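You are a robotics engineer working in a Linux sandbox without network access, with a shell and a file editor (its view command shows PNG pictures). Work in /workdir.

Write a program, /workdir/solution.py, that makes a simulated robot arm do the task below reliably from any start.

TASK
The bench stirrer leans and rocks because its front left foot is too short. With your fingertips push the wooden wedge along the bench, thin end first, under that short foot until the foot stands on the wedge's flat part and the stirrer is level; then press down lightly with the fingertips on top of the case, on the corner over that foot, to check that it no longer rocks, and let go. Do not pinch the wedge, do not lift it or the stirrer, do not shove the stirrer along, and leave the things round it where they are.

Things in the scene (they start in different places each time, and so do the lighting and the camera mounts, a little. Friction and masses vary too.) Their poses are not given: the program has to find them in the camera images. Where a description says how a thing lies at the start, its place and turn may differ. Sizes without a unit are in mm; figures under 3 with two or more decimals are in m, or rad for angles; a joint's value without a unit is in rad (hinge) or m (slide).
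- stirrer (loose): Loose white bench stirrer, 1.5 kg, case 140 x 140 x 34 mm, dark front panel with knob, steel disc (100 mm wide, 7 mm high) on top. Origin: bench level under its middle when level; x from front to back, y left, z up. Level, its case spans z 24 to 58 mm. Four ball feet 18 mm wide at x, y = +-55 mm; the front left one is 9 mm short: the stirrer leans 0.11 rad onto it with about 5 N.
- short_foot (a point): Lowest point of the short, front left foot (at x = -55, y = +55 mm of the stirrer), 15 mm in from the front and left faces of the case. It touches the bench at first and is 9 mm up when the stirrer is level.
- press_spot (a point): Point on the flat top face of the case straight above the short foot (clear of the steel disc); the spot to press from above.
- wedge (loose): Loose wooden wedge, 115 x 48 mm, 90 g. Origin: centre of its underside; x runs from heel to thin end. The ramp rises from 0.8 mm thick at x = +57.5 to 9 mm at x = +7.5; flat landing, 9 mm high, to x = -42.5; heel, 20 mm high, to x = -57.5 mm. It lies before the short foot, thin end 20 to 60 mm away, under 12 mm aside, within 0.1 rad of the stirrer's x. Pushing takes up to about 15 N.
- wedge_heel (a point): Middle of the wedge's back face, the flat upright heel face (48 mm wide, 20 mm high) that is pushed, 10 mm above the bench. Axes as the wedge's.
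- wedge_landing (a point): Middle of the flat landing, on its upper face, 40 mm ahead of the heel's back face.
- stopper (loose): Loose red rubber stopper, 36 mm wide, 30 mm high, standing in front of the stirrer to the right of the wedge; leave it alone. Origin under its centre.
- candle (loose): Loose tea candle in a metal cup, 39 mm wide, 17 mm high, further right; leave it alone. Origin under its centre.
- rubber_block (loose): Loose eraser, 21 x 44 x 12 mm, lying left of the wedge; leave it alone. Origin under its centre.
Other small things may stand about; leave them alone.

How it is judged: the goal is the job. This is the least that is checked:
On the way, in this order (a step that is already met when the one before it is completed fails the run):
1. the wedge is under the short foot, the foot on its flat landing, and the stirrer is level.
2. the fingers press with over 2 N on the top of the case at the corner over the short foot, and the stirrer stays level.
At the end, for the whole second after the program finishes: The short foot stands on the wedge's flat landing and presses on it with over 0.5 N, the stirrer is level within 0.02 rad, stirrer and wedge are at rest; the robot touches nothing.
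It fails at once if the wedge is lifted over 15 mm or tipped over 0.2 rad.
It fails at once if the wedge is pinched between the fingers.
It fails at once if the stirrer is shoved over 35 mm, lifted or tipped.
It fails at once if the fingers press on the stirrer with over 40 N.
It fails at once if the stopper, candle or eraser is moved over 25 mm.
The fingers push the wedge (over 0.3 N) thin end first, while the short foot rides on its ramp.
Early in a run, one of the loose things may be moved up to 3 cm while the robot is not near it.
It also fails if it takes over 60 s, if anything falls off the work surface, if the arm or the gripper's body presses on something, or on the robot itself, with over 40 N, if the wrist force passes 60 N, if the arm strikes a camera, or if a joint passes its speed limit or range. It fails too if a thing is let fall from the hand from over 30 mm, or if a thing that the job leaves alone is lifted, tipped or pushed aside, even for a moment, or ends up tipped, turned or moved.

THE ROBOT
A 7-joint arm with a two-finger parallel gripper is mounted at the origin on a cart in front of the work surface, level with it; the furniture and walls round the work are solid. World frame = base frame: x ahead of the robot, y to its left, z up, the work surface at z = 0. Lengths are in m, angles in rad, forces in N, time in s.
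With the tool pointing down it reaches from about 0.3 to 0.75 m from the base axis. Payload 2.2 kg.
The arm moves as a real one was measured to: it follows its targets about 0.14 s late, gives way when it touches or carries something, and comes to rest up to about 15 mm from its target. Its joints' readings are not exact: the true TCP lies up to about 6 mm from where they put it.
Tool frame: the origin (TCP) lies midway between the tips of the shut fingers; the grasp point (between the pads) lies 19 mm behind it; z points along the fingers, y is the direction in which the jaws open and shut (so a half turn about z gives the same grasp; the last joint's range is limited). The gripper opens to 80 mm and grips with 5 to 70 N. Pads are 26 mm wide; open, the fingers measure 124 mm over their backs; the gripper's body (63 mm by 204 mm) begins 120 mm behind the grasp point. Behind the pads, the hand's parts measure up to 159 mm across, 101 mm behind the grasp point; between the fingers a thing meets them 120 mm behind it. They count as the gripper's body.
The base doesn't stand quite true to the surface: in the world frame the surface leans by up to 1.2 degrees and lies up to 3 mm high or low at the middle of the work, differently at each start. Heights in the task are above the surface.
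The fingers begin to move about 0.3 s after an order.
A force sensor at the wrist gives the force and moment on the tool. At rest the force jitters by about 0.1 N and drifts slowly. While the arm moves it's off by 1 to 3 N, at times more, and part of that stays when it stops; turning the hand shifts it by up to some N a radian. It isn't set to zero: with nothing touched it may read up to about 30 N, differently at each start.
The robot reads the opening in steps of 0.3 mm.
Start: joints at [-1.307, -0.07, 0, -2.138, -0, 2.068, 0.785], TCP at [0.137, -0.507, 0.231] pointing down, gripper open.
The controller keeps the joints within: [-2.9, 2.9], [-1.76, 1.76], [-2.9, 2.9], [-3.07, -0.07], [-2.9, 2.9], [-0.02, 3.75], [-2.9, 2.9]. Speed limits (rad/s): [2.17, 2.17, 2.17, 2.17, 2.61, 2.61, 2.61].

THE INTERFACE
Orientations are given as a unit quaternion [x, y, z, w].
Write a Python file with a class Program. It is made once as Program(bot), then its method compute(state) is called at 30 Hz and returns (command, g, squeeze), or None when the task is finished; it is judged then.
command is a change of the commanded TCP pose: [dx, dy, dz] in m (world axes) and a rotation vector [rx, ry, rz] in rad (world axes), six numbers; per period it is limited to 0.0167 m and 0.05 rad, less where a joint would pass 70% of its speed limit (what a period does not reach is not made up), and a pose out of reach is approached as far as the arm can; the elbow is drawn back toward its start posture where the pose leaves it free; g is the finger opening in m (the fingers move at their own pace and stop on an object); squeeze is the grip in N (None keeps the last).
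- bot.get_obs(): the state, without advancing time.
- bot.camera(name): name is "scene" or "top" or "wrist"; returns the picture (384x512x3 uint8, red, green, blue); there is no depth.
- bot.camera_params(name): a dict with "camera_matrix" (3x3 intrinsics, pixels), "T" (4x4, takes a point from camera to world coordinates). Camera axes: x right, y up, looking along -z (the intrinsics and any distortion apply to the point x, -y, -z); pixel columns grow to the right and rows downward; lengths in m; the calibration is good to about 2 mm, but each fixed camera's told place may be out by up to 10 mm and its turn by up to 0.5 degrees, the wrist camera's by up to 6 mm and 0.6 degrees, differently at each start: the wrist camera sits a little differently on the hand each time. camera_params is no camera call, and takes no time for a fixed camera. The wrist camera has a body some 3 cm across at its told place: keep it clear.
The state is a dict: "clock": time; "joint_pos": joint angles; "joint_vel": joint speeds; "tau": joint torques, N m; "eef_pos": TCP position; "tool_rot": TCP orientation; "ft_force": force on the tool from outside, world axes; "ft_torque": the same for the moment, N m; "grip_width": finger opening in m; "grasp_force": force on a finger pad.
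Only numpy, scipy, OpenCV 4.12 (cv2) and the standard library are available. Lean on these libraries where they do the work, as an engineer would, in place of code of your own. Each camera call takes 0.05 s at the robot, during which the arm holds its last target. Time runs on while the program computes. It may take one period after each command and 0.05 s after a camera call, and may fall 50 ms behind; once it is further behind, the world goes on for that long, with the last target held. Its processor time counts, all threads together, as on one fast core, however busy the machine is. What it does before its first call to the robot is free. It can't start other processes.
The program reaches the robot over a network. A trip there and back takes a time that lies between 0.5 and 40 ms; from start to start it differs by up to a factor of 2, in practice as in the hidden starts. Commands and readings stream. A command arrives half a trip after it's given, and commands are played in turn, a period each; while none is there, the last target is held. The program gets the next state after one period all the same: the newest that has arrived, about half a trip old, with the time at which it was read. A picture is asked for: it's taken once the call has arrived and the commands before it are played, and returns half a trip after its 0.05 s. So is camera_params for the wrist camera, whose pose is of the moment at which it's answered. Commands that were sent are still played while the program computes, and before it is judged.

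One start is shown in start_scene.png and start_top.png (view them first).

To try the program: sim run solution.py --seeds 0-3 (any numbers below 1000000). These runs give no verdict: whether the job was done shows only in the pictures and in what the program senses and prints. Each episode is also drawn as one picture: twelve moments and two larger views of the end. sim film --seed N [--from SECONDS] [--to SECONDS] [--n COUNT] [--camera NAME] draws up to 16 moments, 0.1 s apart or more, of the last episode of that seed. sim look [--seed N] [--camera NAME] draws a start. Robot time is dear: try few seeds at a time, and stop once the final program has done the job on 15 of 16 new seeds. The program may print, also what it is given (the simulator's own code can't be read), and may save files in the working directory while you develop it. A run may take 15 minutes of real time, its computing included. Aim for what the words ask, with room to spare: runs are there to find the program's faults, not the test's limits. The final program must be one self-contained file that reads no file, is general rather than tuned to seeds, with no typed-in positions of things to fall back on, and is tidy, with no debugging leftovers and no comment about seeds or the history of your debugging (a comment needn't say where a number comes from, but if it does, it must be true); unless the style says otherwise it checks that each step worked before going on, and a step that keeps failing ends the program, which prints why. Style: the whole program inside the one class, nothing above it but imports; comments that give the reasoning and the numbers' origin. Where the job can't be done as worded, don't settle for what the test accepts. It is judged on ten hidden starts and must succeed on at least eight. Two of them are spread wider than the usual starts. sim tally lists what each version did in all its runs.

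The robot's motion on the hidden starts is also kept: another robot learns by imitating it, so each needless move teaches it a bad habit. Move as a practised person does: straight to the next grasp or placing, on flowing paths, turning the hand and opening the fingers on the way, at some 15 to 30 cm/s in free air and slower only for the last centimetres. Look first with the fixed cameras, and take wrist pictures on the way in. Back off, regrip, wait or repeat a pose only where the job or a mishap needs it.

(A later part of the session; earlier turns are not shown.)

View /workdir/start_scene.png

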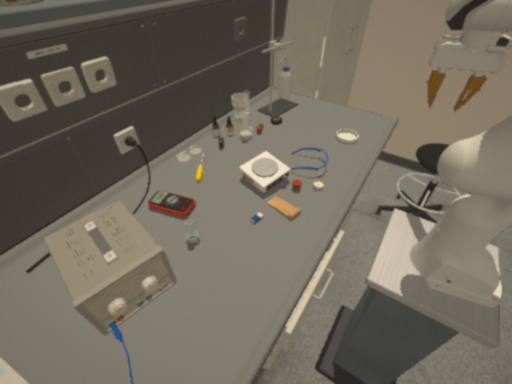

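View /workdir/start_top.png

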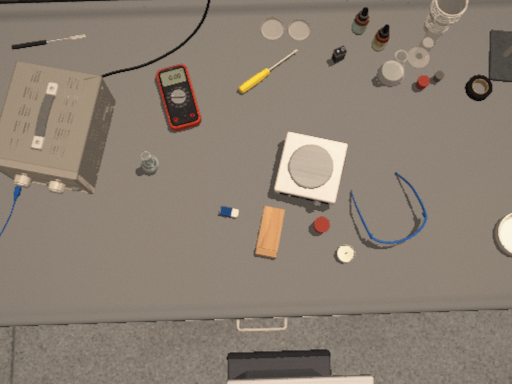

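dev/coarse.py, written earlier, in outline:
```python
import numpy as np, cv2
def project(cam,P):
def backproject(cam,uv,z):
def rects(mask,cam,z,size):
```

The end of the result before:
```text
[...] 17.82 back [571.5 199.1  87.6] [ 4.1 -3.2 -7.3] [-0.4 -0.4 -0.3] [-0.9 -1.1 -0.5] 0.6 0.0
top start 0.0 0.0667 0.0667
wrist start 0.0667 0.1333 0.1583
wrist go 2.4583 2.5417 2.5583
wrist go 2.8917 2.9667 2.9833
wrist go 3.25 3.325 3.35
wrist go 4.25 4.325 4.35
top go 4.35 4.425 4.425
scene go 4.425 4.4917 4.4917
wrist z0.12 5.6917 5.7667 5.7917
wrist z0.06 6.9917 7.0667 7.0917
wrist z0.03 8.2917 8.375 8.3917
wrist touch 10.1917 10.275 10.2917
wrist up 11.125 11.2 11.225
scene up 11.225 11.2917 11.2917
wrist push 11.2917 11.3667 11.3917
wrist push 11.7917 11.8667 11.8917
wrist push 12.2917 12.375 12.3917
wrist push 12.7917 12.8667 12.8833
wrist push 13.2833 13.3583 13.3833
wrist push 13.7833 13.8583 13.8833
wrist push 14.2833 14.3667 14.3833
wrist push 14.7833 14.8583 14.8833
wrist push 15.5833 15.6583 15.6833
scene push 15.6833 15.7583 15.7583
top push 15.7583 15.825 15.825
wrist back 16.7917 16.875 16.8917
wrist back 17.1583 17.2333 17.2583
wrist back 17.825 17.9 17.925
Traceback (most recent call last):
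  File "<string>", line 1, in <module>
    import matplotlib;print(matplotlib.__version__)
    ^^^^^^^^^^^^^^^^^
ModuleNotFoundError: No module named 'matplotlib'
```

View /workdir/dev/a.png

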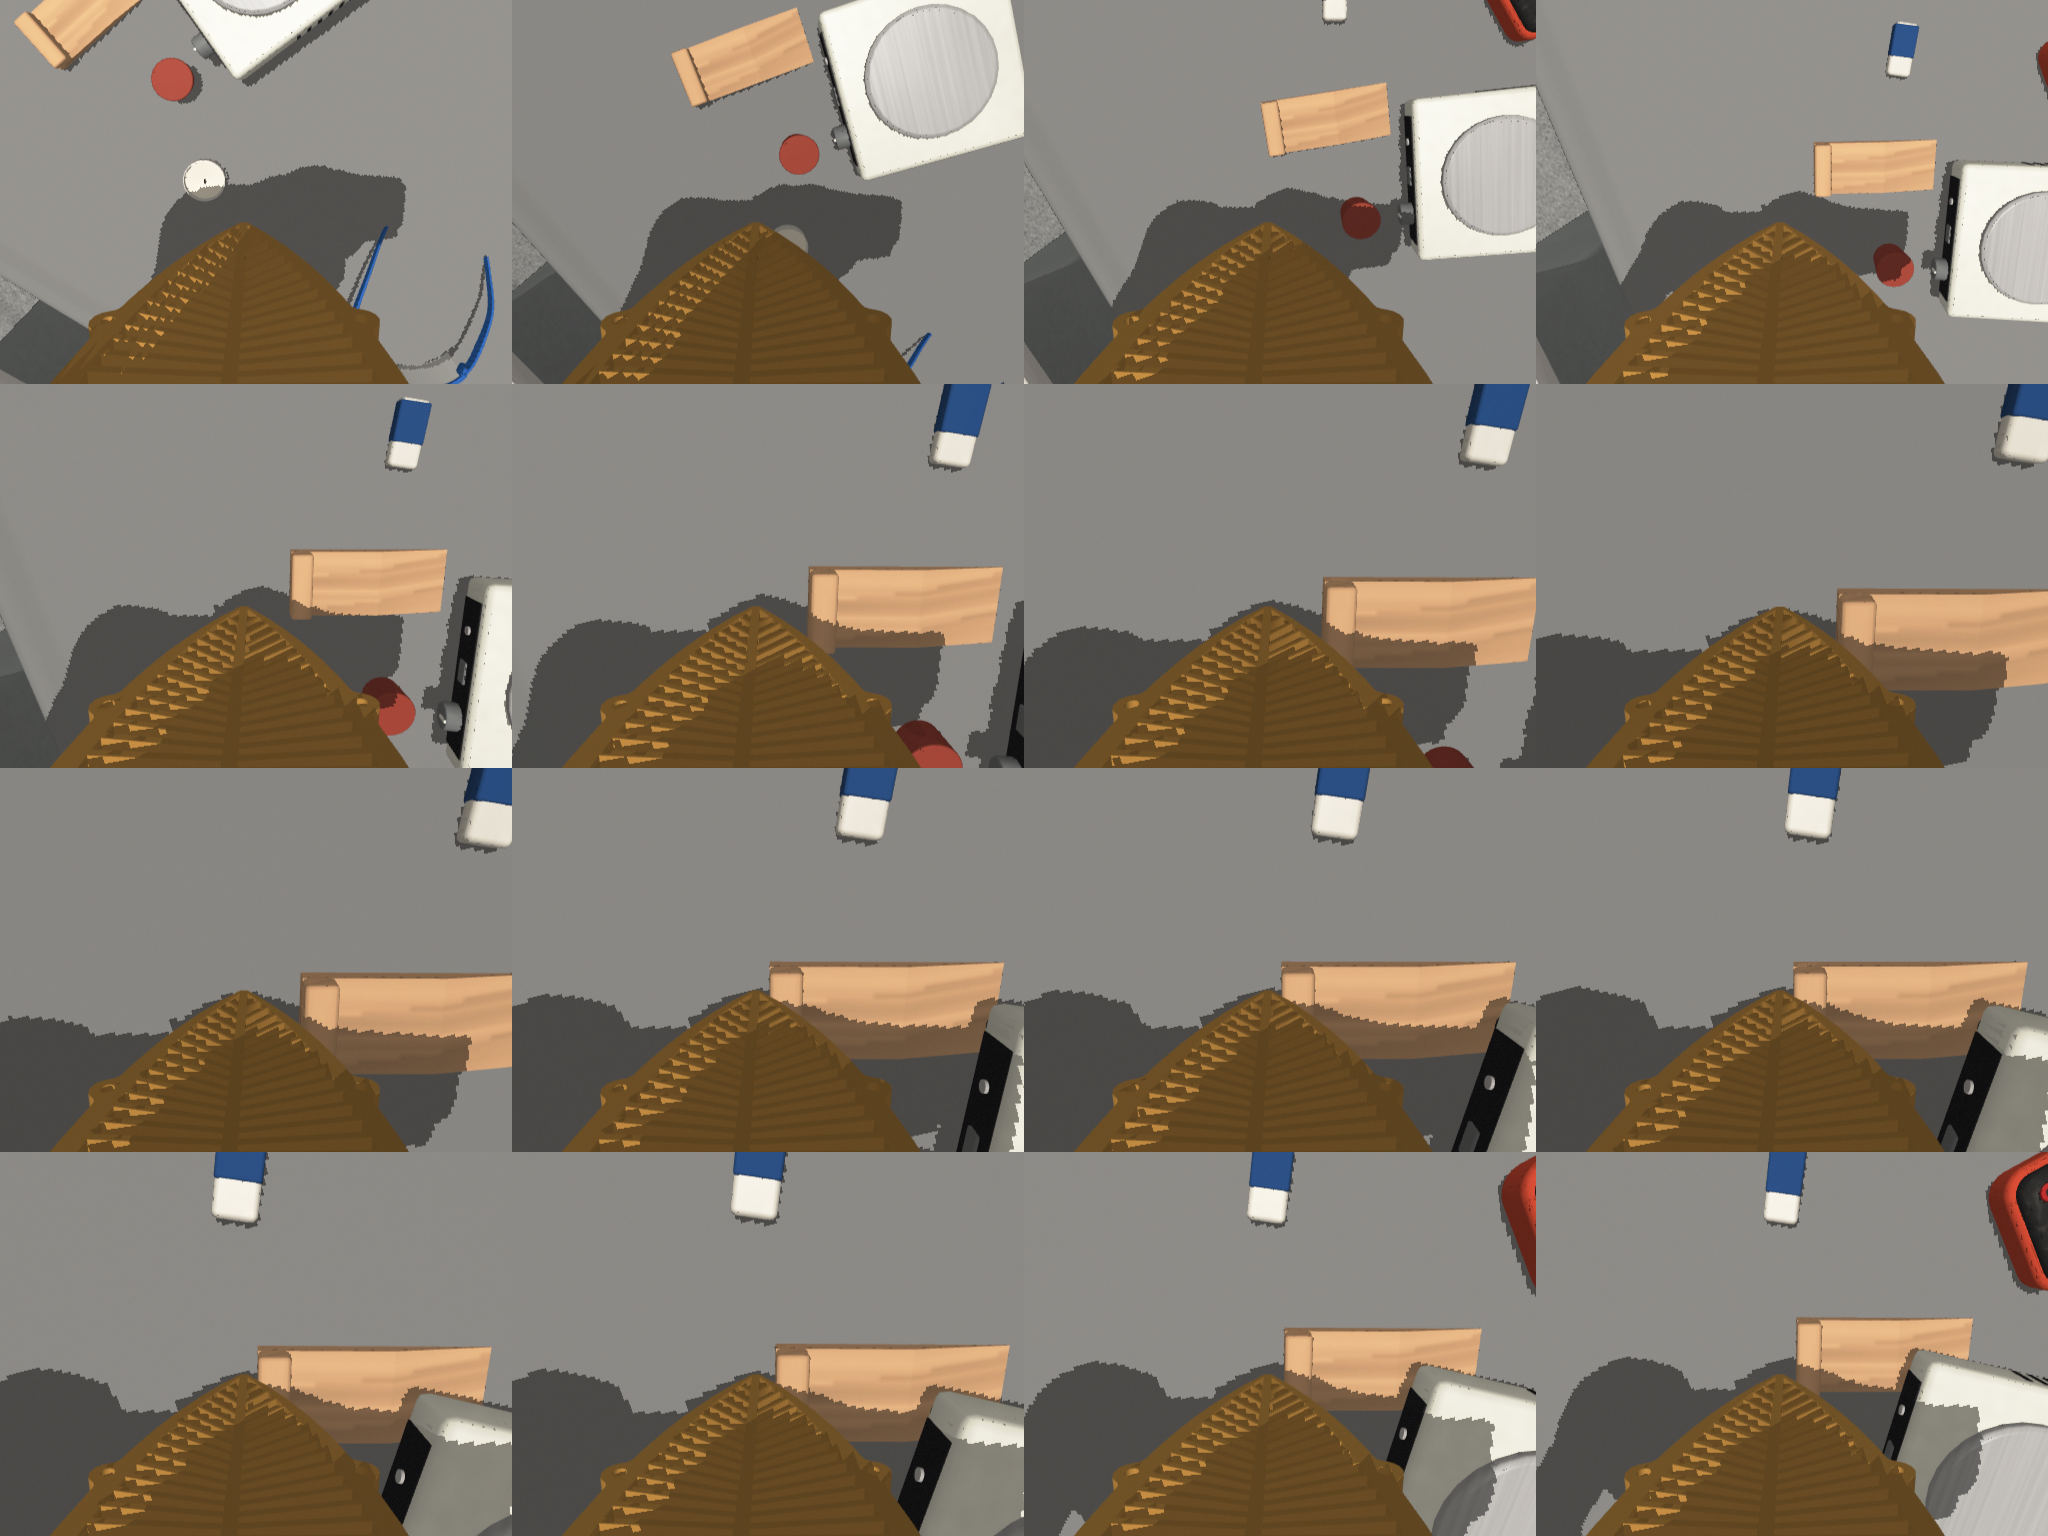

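```bash
cd /workdir; python3 - <<'E'
import pickle,glob,cv2,numpy as np
log,pics=pickle.load(open(sorted(glob.glob('dev/e_*.pkl'))[-1],'rb'))
z=lambda i,x,y,w=256,h=192:cv2.resize(pics[i][1][y:y+h,x:x+w],(960,720),interpolation=cv2.INTER_CUBIC)
cv2.imwrite('dev/a.png',np.vstack([np.hstack([z(3,256,0),z(5,256,135)]),np.hstack([z(22,230,170,282,212),z(27,256,150)])])[...,::-1])
E
```

View /workdir/dev/a.png

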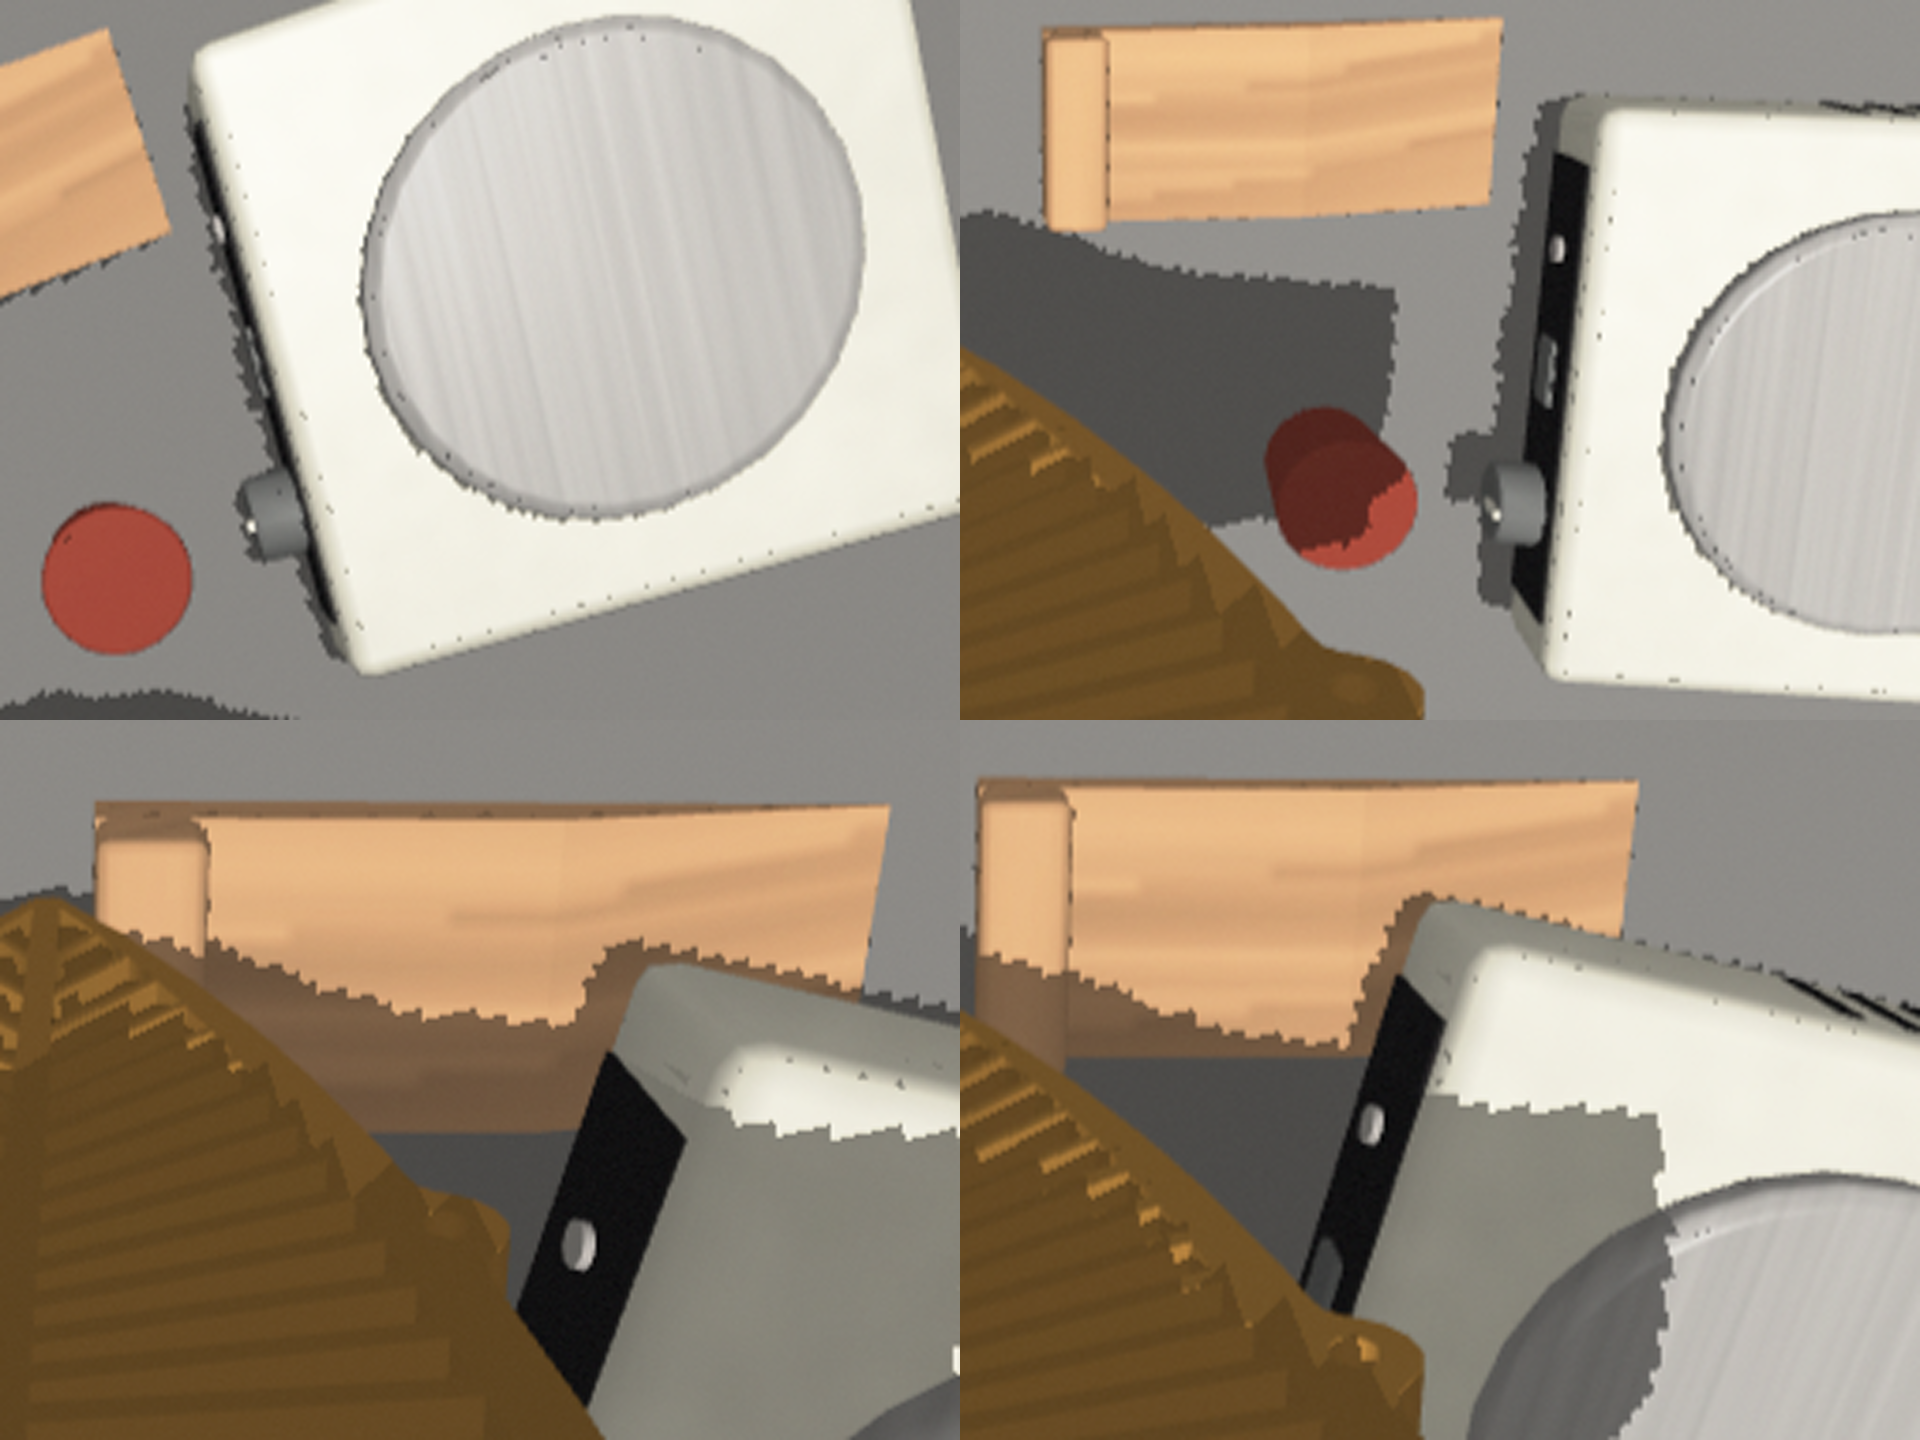

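```bash
cd /workdir; cat > dev/meas.py <<'E'
import sys;sys.path.insert(0,'dev')
from coarse import *
import pickle,glob
from scipy.spatial.transform import Rotation as R
from scipy.optimize import least_squares
np.set_printoptions(precision=4,suppress=True,linewidth=200)
log,pics=pickle.load(open(sorted(glob.glob('dev/e_*.pkl'))[0],'rb'))
def place(x,P):
    t=R.from_rotvec(np.array([-1,-1,0])/2**.5*x[4]).apply(P)
    return R.from_euler('z',x[3]).apply(t)+x[:3]
# hand-picked panel corners in the static picture 5 (zoomed coordinates)
cam=(pics[5][2]['camera_matrix'],pics[5][2]['T'])
un=lambda u,v:np.array([(u-960+.5)/3.75-.5+256,(v+.5)/3.75-.5+135])
w=np.array([un(1502,18),un(1491,203),un(1043,27)])
for z in (0,0.003,0.006):
    p=backproject(cam,w,z);print(z,p,np.linalg.norm(p[0]-p[1]),np.linalg.norm(p[0]-p[2]))
ang=np.linspace(0,6.283,200)
def res(x):
    c=project(cam,place(np.r_[x[:2],0.003,x[2],0.11],np.c_[.05*np.cos(ang),.05*np.sin(ang),0*ang+.065]))
    return np.r_[c[:,0].min()-un(1668,0)[0],c[:,1].max()-un(0,634)[1],project(cam,place(np.r_[x[:2],0.003,x[2],0.11],np.array([[-.068,-.069,.057]])))[0]-un(1549,680)]
s=least_squares(res,[0.677,0.11,-0.28]);print(s.x,s.fun)
x=np.r_[s.x[:2],0.003,s.x[2],0.11]
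for uv in [(1555,152),(1589,166),(1541,623),(1511,583)]:
    r=least_squares(lambda q:project(cam,place(x,np.array([[-.0705,q[0],q[1]]])))[0]-un(*uv),[0,0.04]);print(r.x)
print(place(x,np.array([[-.055,.055,.009],[55e-3,55e-3,0]])))
E
python3 dev/meas.py
```

```text
0 [[0.6219 0.2079 0.    ]
 [0.6104 0.1607 0.    ]
 [0.5089 0.2363 0.    ]] 0.048551211083265794 0.11644690514780315
0.003 [[0.621  0.2085 0.003 ]
 [0.6096 0.1617 0.003 ]
 [0.5089 0.2367 0.003 ]] 0.04817458012193707 0.11554358041395973
0.006 [[0.6201 0.2092 0.006 ]
 [0.6088 0.1628 0.006 ]
 [0.5089 0.2372 0.006 ]] 0.047797949160608394 0.11464025568011621
[ 0.6743  0.1025 -0.2816] [-0.3369  0.3335  0.3568 -0.3596]
[0.0557 0.0334]
[0.0562 0.0591]
[-0.0561  0.0543]
[-0.0577  0.0277]
[[0.6365 0.1711 0.0034]
 [0.7424 0.14   0.003 ]]
```

```bash
cd /workdir; cat > dev/fit.py <<'E'
import numpy as np, cv2
from scipy.spatial.transform import Rotation as R
from scipy.optimize import least_squares
from coarse import *
def place(x,P):
    M=R.from_euler('z',x[3])*R.from_rotvec([-x[4]*.7071,-x[4]*.7071,0])
    return M.apply(P)+x[:3]
def local(x,p):
    M=R.from_euler('z',x[3])*R.from_rotvec([-x[4]*.7071,-x[4]*.7071,0])
    return M.inv().apply(p-x[:3])
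def line(a,b,n):
    P=np.linspace(a,b,n)/1000
    d=np.subtract(b,a)
    return np.c_[P,np.tile(d/np.linalg.norm(d),(n,1))]
# edges run anticlockwise (seen from the camera) round the brighter side
def wedge_edges(eye):
    E=[]
    for s in (1,-1):
        low=eye[1]*s>.024
        for (a,za),(b,zb),n in (((54,1.4),(8,9),12),((6,9),(-38,9),11),((-46,19.4),(-54,19.4),3)):
            e=line((a,24*s,0 if low else za),(b,24*s,0 if low else zb),n);e[:,3:]*=s;E.append(e)
    E.append(line((57.5,-21,.6),(57.5,21,.6),14))
    z=0 if eye[0]<-.0575 else 19
    E.append(line((-57.5,20,z),(-57.5,-20,z),14))
    return np.vstack(E)
PAN=[70.5,56,30,55]
def stirrer_edges(eye):
    E=[]
    for k in range(4):
        M=R.from_euler('z',k*np.pi/2).as_matrix()
        e=eye@M
        seen=e[0]>.07
        if k==2 and e[0]>.075: continue
        a=np.arctan2(e[2]-.058,.07-e[0])
        a=np.clip(a,0.0,1.57) if not seen else 1.1
        x,z=66+4*np.sin(a),54+4*np.cos(a)
        l=line((x,-60,z),(x,60,z),16);E.append(np.c_[l[:,:3]@M.T,l[:,3:]@M.T])
    a=np.linspace(0,2*np.pi,48,endpoint=False);c,s=np.cos(a),np.sin(a)
    near=eye[0]*c+eye[1]*s>.05
    D=np.c_[.05*c,.05*s,np.where(near,.058,.0645),s,-c,0*a]
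    E.append(D)
    if eye[0]<-.085:
        x,y,z0,z1=PAN
        E+=[line((-x,y-2,z1),(-x,-25,z1),20),line((-x,-20,z0),(-x,y-2,z0),16),line((-x,y,z0+3),(-x,y,z1-3),8)]
    return np.vstack(E)
def channels(img):
    f=img.astype(np.float32)+4
    h,w=img.shape[:2]
    bench=np.median(f[:200:4,::4].reshape(-1,3),0)
    r,b=f[...,0]/bench[0],f[...,2]/bench[2]
    return (r-b)/(r+b),np.log(f[...,1])
def fit(ch,cam,edges,x0,sig,hide,reach=(10,4,2),thr=0.03,dbg=None):
    x=x0.copy()
    for r in reach:
        E=edges(local(x,cam[1][:3,3]))
        uv=project(cam,place(x,E[:,:3]));t=project(cam,place(x,E[:,:3]+1e-3*E[:,3:]))-uv
        n=np.c_[t[:,1],-t[:,0]]/np.linalg.norm(t,axis=1)[:,None]
        s=np.arange(-r-1,r+1.01,.5)
        g=(uv[:,None]+s[None,:,None]*n[:,None]).astype(np.float32)
        pr=cv2.remap(ch,g,None,cv2.INTER_LINEAR)
        ok=cv2.remap(hide,g,None,cv2.INTER_NEAREST,borderValue=1).max(1)==0
        d=pr[:,4:]-pr[:,:-4];s=s[2:-2]
        k=(np.minimum(d,8*thr)*(1-.5*(s/r)**2)+.05*d).argmax(1)
        w=np.maximum(d,0)**2*(np.abs(s[None]-s[k][:,None])<=1.5)
        off=(w*s).sum(1)/(w.sum(1)+1e-9)
        good=ok&(d[np.arange(len(k)),k]>thr)
        P,N,tg=E[good,:3],n[good],(uv+off[:,None]*n)[good]
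        if good.sum()<8: return x,0,0
        f=lambda q:np.r_[((project(cam,place(x0+q*sig,P))-tg)*N).sum(1),q*.5]
        so=least_squares(f,(x-x0)/sig,loss='cauchy',f_scale=max(.6,r/5),max_nfev=8)
        x=x0+so.x*sig
    inl=np.abs(so.fun[:-5])<1
    if dbg is not None:
        for p in project(cam,place(x,E[:,:3])): cv2.circle(dbg,tuple(int(v) for v in (p+.5)*2),1,(0,0,255),-1)
        for p,i in zip(tg,inl): cv2.circle(dbg,tuple(int(v) for v in (p+.5)*2),1,(0,200,0) if i else (255,0,0),-1)
    return x,inl.sum(),ok.sum()
def hidden(wood,cam,st=None):
    m=(wood>.42).astype(np.uint8);m[:180]=0
    m=cv2.morphologyEx(m,cv2.MORPH_OPEN,np.ones((3,3)))
    c=max(cv2.findContours(m,cv2.RETR_EXTERNAL,cv2.CHAIN_APPROX_SIMPLE)[0],key=cv2.contourArea)
    h=np.zeros_like(m);cv2.drawContours(h,[c],0,1,-1);h=cv2.dilate(h,np.ones((7,7)))
    h2=h.copy()
    if st is not None:
        B=np.array([[a,b,z] for a in(-.072,.072) for b in(-.072,.072) for z in (.022,.058)])
        cv2.fillConvexPoly(h2,cv2.convexHull(project(cam,place(st,B)).astype(np.int32)),1)
    return h,h2
E
cat > dev/t1.py <<'E'
import sys;sys.path.insert(0,'dev')
from fit import *
import pickle,glob,time
np.set_printoptions(precision=1,suppress=True,linewidth=200)
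log,pics=pickle.load(open(sorted(glob.glob('dev/e_*.pkl'))[0],'rb'))
def pose(st):
    E=np.eye(4);E[:3,:3]=R.from_quat(st['tool_rot']).as_matrix();E[:3,3]=st['eef_pos'];return E
mount=np.linalg.inv(pose(pics[1][4]))@pics[1][2]['T']
w=np.array([.565,.198,.003,-.25,0]);s=np.array([.6743,.1025,.003,-.28,.11]);out=[]
sc=np.array([1e3,1e3,1e3,1e3,1e3])
prev=None
for i,(n,im,p,t0,t1,t2,tag) in enumerate(pics):
    if n!='wrist' or i<3: continue
    a=(t1['clock']-float(sys.argv[1])-t0['clock'])/(t1['clock']-t0['clock'])
    E=pose(t0)*(1-a)+pose(t1)*a
    cam=(p['camera_matrix'],E@mount)
    if tag=='push' and i>15 and i<23: w[:2]+=E[:2,3]-prev
    prev=E[:2,3].copy()
    dbg=cv2.resize(im,None,fx=2,fy=2);t=time.process_time()
    wood,lum=channels(im);h,h2=hidden(wood,cam,s)
    w,a,b=fit(wood,cam,wedge_edges,w,np.array([.01,.01,.005,.1,1e-6]),h2,(16,5,2),dbg=dbg)
    s[2]=w[2]
    s,c,d=fit(lum,cam,stirrer_edges,s,np.array([.01,.01,.0005,.1,.02]),h,(20,8,4,2),0.06,dbg=dbg)
    foot=place(s,np.array([[-.055,.055,.009]]))[0]
    print(i,tag,'%.2f'%t0['clock'],w[:4]*1e3,a,b,s*sc,c,d,'foot',local(w,foot)*1e3,'tcp',local(w,E[:3,3])*1e3,'%.0fms'%((time.process_time()-t)*1e3))
    out.append(dbg)
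sel=[out[k] for k in (0,2,3,12,14,17)]
cv2.imwrite('dev/a.png',np.vstack([np.hstack(sel[i:i+2]) for i in (0,2,4)])[...,::-1])
E
python3 dev/t1.py 0.05;python3 dev/t1.py 0.0 | head -3;python3 dev/t1.py 0.05 >/dev/null
```

View /workdir/dev/a.png

```text
3 go 2.89 [ 557.3  200.6    8.2 -248.8] 80 80 [ 672.3  102.9    2.5 -295.7   70.8] 110 116 foot [82.9 -8.5 -2.2] tcp [-18.5 -93.6 197.4] 40ms
4 go 3.25 [ 557.9  200.3    7.1 -247.1] 80 80 [ 672.7  102.9    2.8 -291.3   71. ] 98 98 foot [82.3 -8.7 -0.8] tcp [-54.9 -32.8 196.4] 32ms
5 go 4.25 [ 558.4  199.8    6.2 -245.7] 80 80 [ 672.4  104.6    5.6 -286.3   69.8] 86 88 foot [80.7 -7.2  3. ] tcp [-83.2   4.8 195.3] 28ms
8 z0.12 5.69 [ 559.9  199.5    5.7 -245.8] 80 80 [ 674.1  103.4    5.7 -288.7   93.7] 48 50 foot [81.2 -7.7  1.8] tcp [-86.9   8.  110.7] 30ms
9 z0.06 6.99 [ 560.9  199.3    5.2 -244.4] 76 76 [ 674.1  103.4    5.2 -288.7   93.7] 0 0 foot [80.2 -7.9  1.7] tcp [-87.6   7.1  51.7] 18ms
10 z0.03 8.29 [ 561.3  199.3    4.9 -244.9] 63 63 [ 674.1  103.4    4.9 -288.7   93.7] 0 0 foot [79.7 -7.9  1.7] tcp [-86.9   6.6  24.1] 16ms
11 touch 10.19 [ 561.7  199.4    5.3 -243.1] 47 47 [ 674.1  103.4    5.3 -288.7   93.7] 0 0 foot [79.4 -8.3  1.7] tcp [-85.9   5.5  -1.4] 18ms
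12 up 11.12 [ 561.8  199.4    5.4 -243.3] 47 47 [ 674.1  103.4    5.4 -288.7   93.7] 0 0 foot [79.4 -8.3  1.7] tcp [-85.6   5.6  -1.1] 16ms
14 push 11.29 [ 561.8  199.4    5.2 -243.6] 47 47 [ 674.1  103.4    5.2 -288.7   93.7] 0 0 foot [79.3 -8.2  1.7] tcp [-85.4   5.4  -0.9] 15ms
15 push 11.79 [ 561.5  199.3    5.1 -244.3] 57 57 [ 674.1  103.4    5.1 -288.7   93.7] 0 0 foot [79.5 -8.   1.7] tcp [-75.6   4.5   3.8] 17ms
16 push 12.29 [ 562.9  198.8    5.5 -244.7] 59 59 [ 674.1  103.4    5.5 -288.7   93.7] 0 0 foot [78.1 -7.8  1.7] tcp [-64.3   3.2  10.9] 17ms
17 push 12.79 [ 576.1  194.9    5.6 -253.1] 51 51 [ 675.8  103.1    5.6 -291.5  102.1] 27 27 foot [66.3 -6.5  1. ] tcp [-64.8   3.    9.7] 26ms
18 push 13.28 [ 584.4  192.9    5.6 -257.6] 46 46 [ 676.2  103.3    5.6 -291.7   96. ] 32 32 foot [58.2 -6.1  1.5] tcp [-65.2   2.9   8.3] 27ms
19 push 13.78 [ 594.8  190.3    5.6 -258.4] 44 44 [ 696.6  110.3    5.6 -148.9  177.1] 12 35 foot [57.9 -2.4 -4.9] tcp [-65.3   2.8   8.3] 32ms
20 push 14.28 [ 610.8  185.8    5.5 -256.2] 40 40 [ 688.2   41.7    5.5 -646.2  688.4] 23 38 foot [ 86.  -59.1 -42.5] tcp [-65.4   2.9   8.3] 34ms
21 push 14.78 [ 626.4  181.1    5.3 -256.2] 47 49 [ 691.4   54.9    5.4 -635.5  623.3] 25 45 foot [ 67.9 -42.8 -38.1] tcp [-65.4   2.9   8.4] 34ms
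22 push 15.58 [ 641.4  176.9    5.6 -263.2] 43 43 [ 691.4   54.9    5.6 -635.5  623.3] 0 0 foot [ 52.6 -42.1 -38.1] tcp [-65.2   2.7   8. ] 17ms
25 back 16.79 [ 641.2  177.     6.6 -263.2] 47 47 [ 687.8   60.7    6.7 -590.8  419.3] 19 37 foot [ 42.3 -33.2 -23.4] tcp [-68.1   1.6   7.8] 35ms
26 back 17.16 [ 640.6  176.9    5.7 -263.8] 54 55 [ 684.5   91.1    9.4 -493.2   21.8] 38 40 foot [23.6 -5.2 11. ] tcp [-66.8   2.1  45.8] 28ms
27 back 17.82 [ 640.2  176.8    5.9 -263.1] 54 54 [ 684.1   90.7    9.5 -494.4   18.2] 49 51 foot [23.8 -5.5 11.1] tcp [-67.3   1.7  74.3] 28ms
3 go 2.89 [ 559.1  214.6    9.8 -209.8] 41 74 [ 669.5  123.7    1.9 -256.8   69.2] 109 116 foot [74.2 -8.1 -4.3] tcp [-27.  -93.5 195.3] 42ms
4 go 3.25 [ 554.6  209.8    6.7 -221.9] 80 80 [ 671.8  115.3    2.4 -266.2   70.3] 98 98 foot [82.3 -8.7 -0.8] tcp [-54.9 -32.9 196.5] 34ms
5 go 4.25 [ 558.3  200.     6.1 -245.4] 80 80 [ 672.3  104.8    5.5 -286.    68.9] 86 88 foot [80.7 -7.1  3.1] tcp [-83.2   4.8 195.3] 30ms
```

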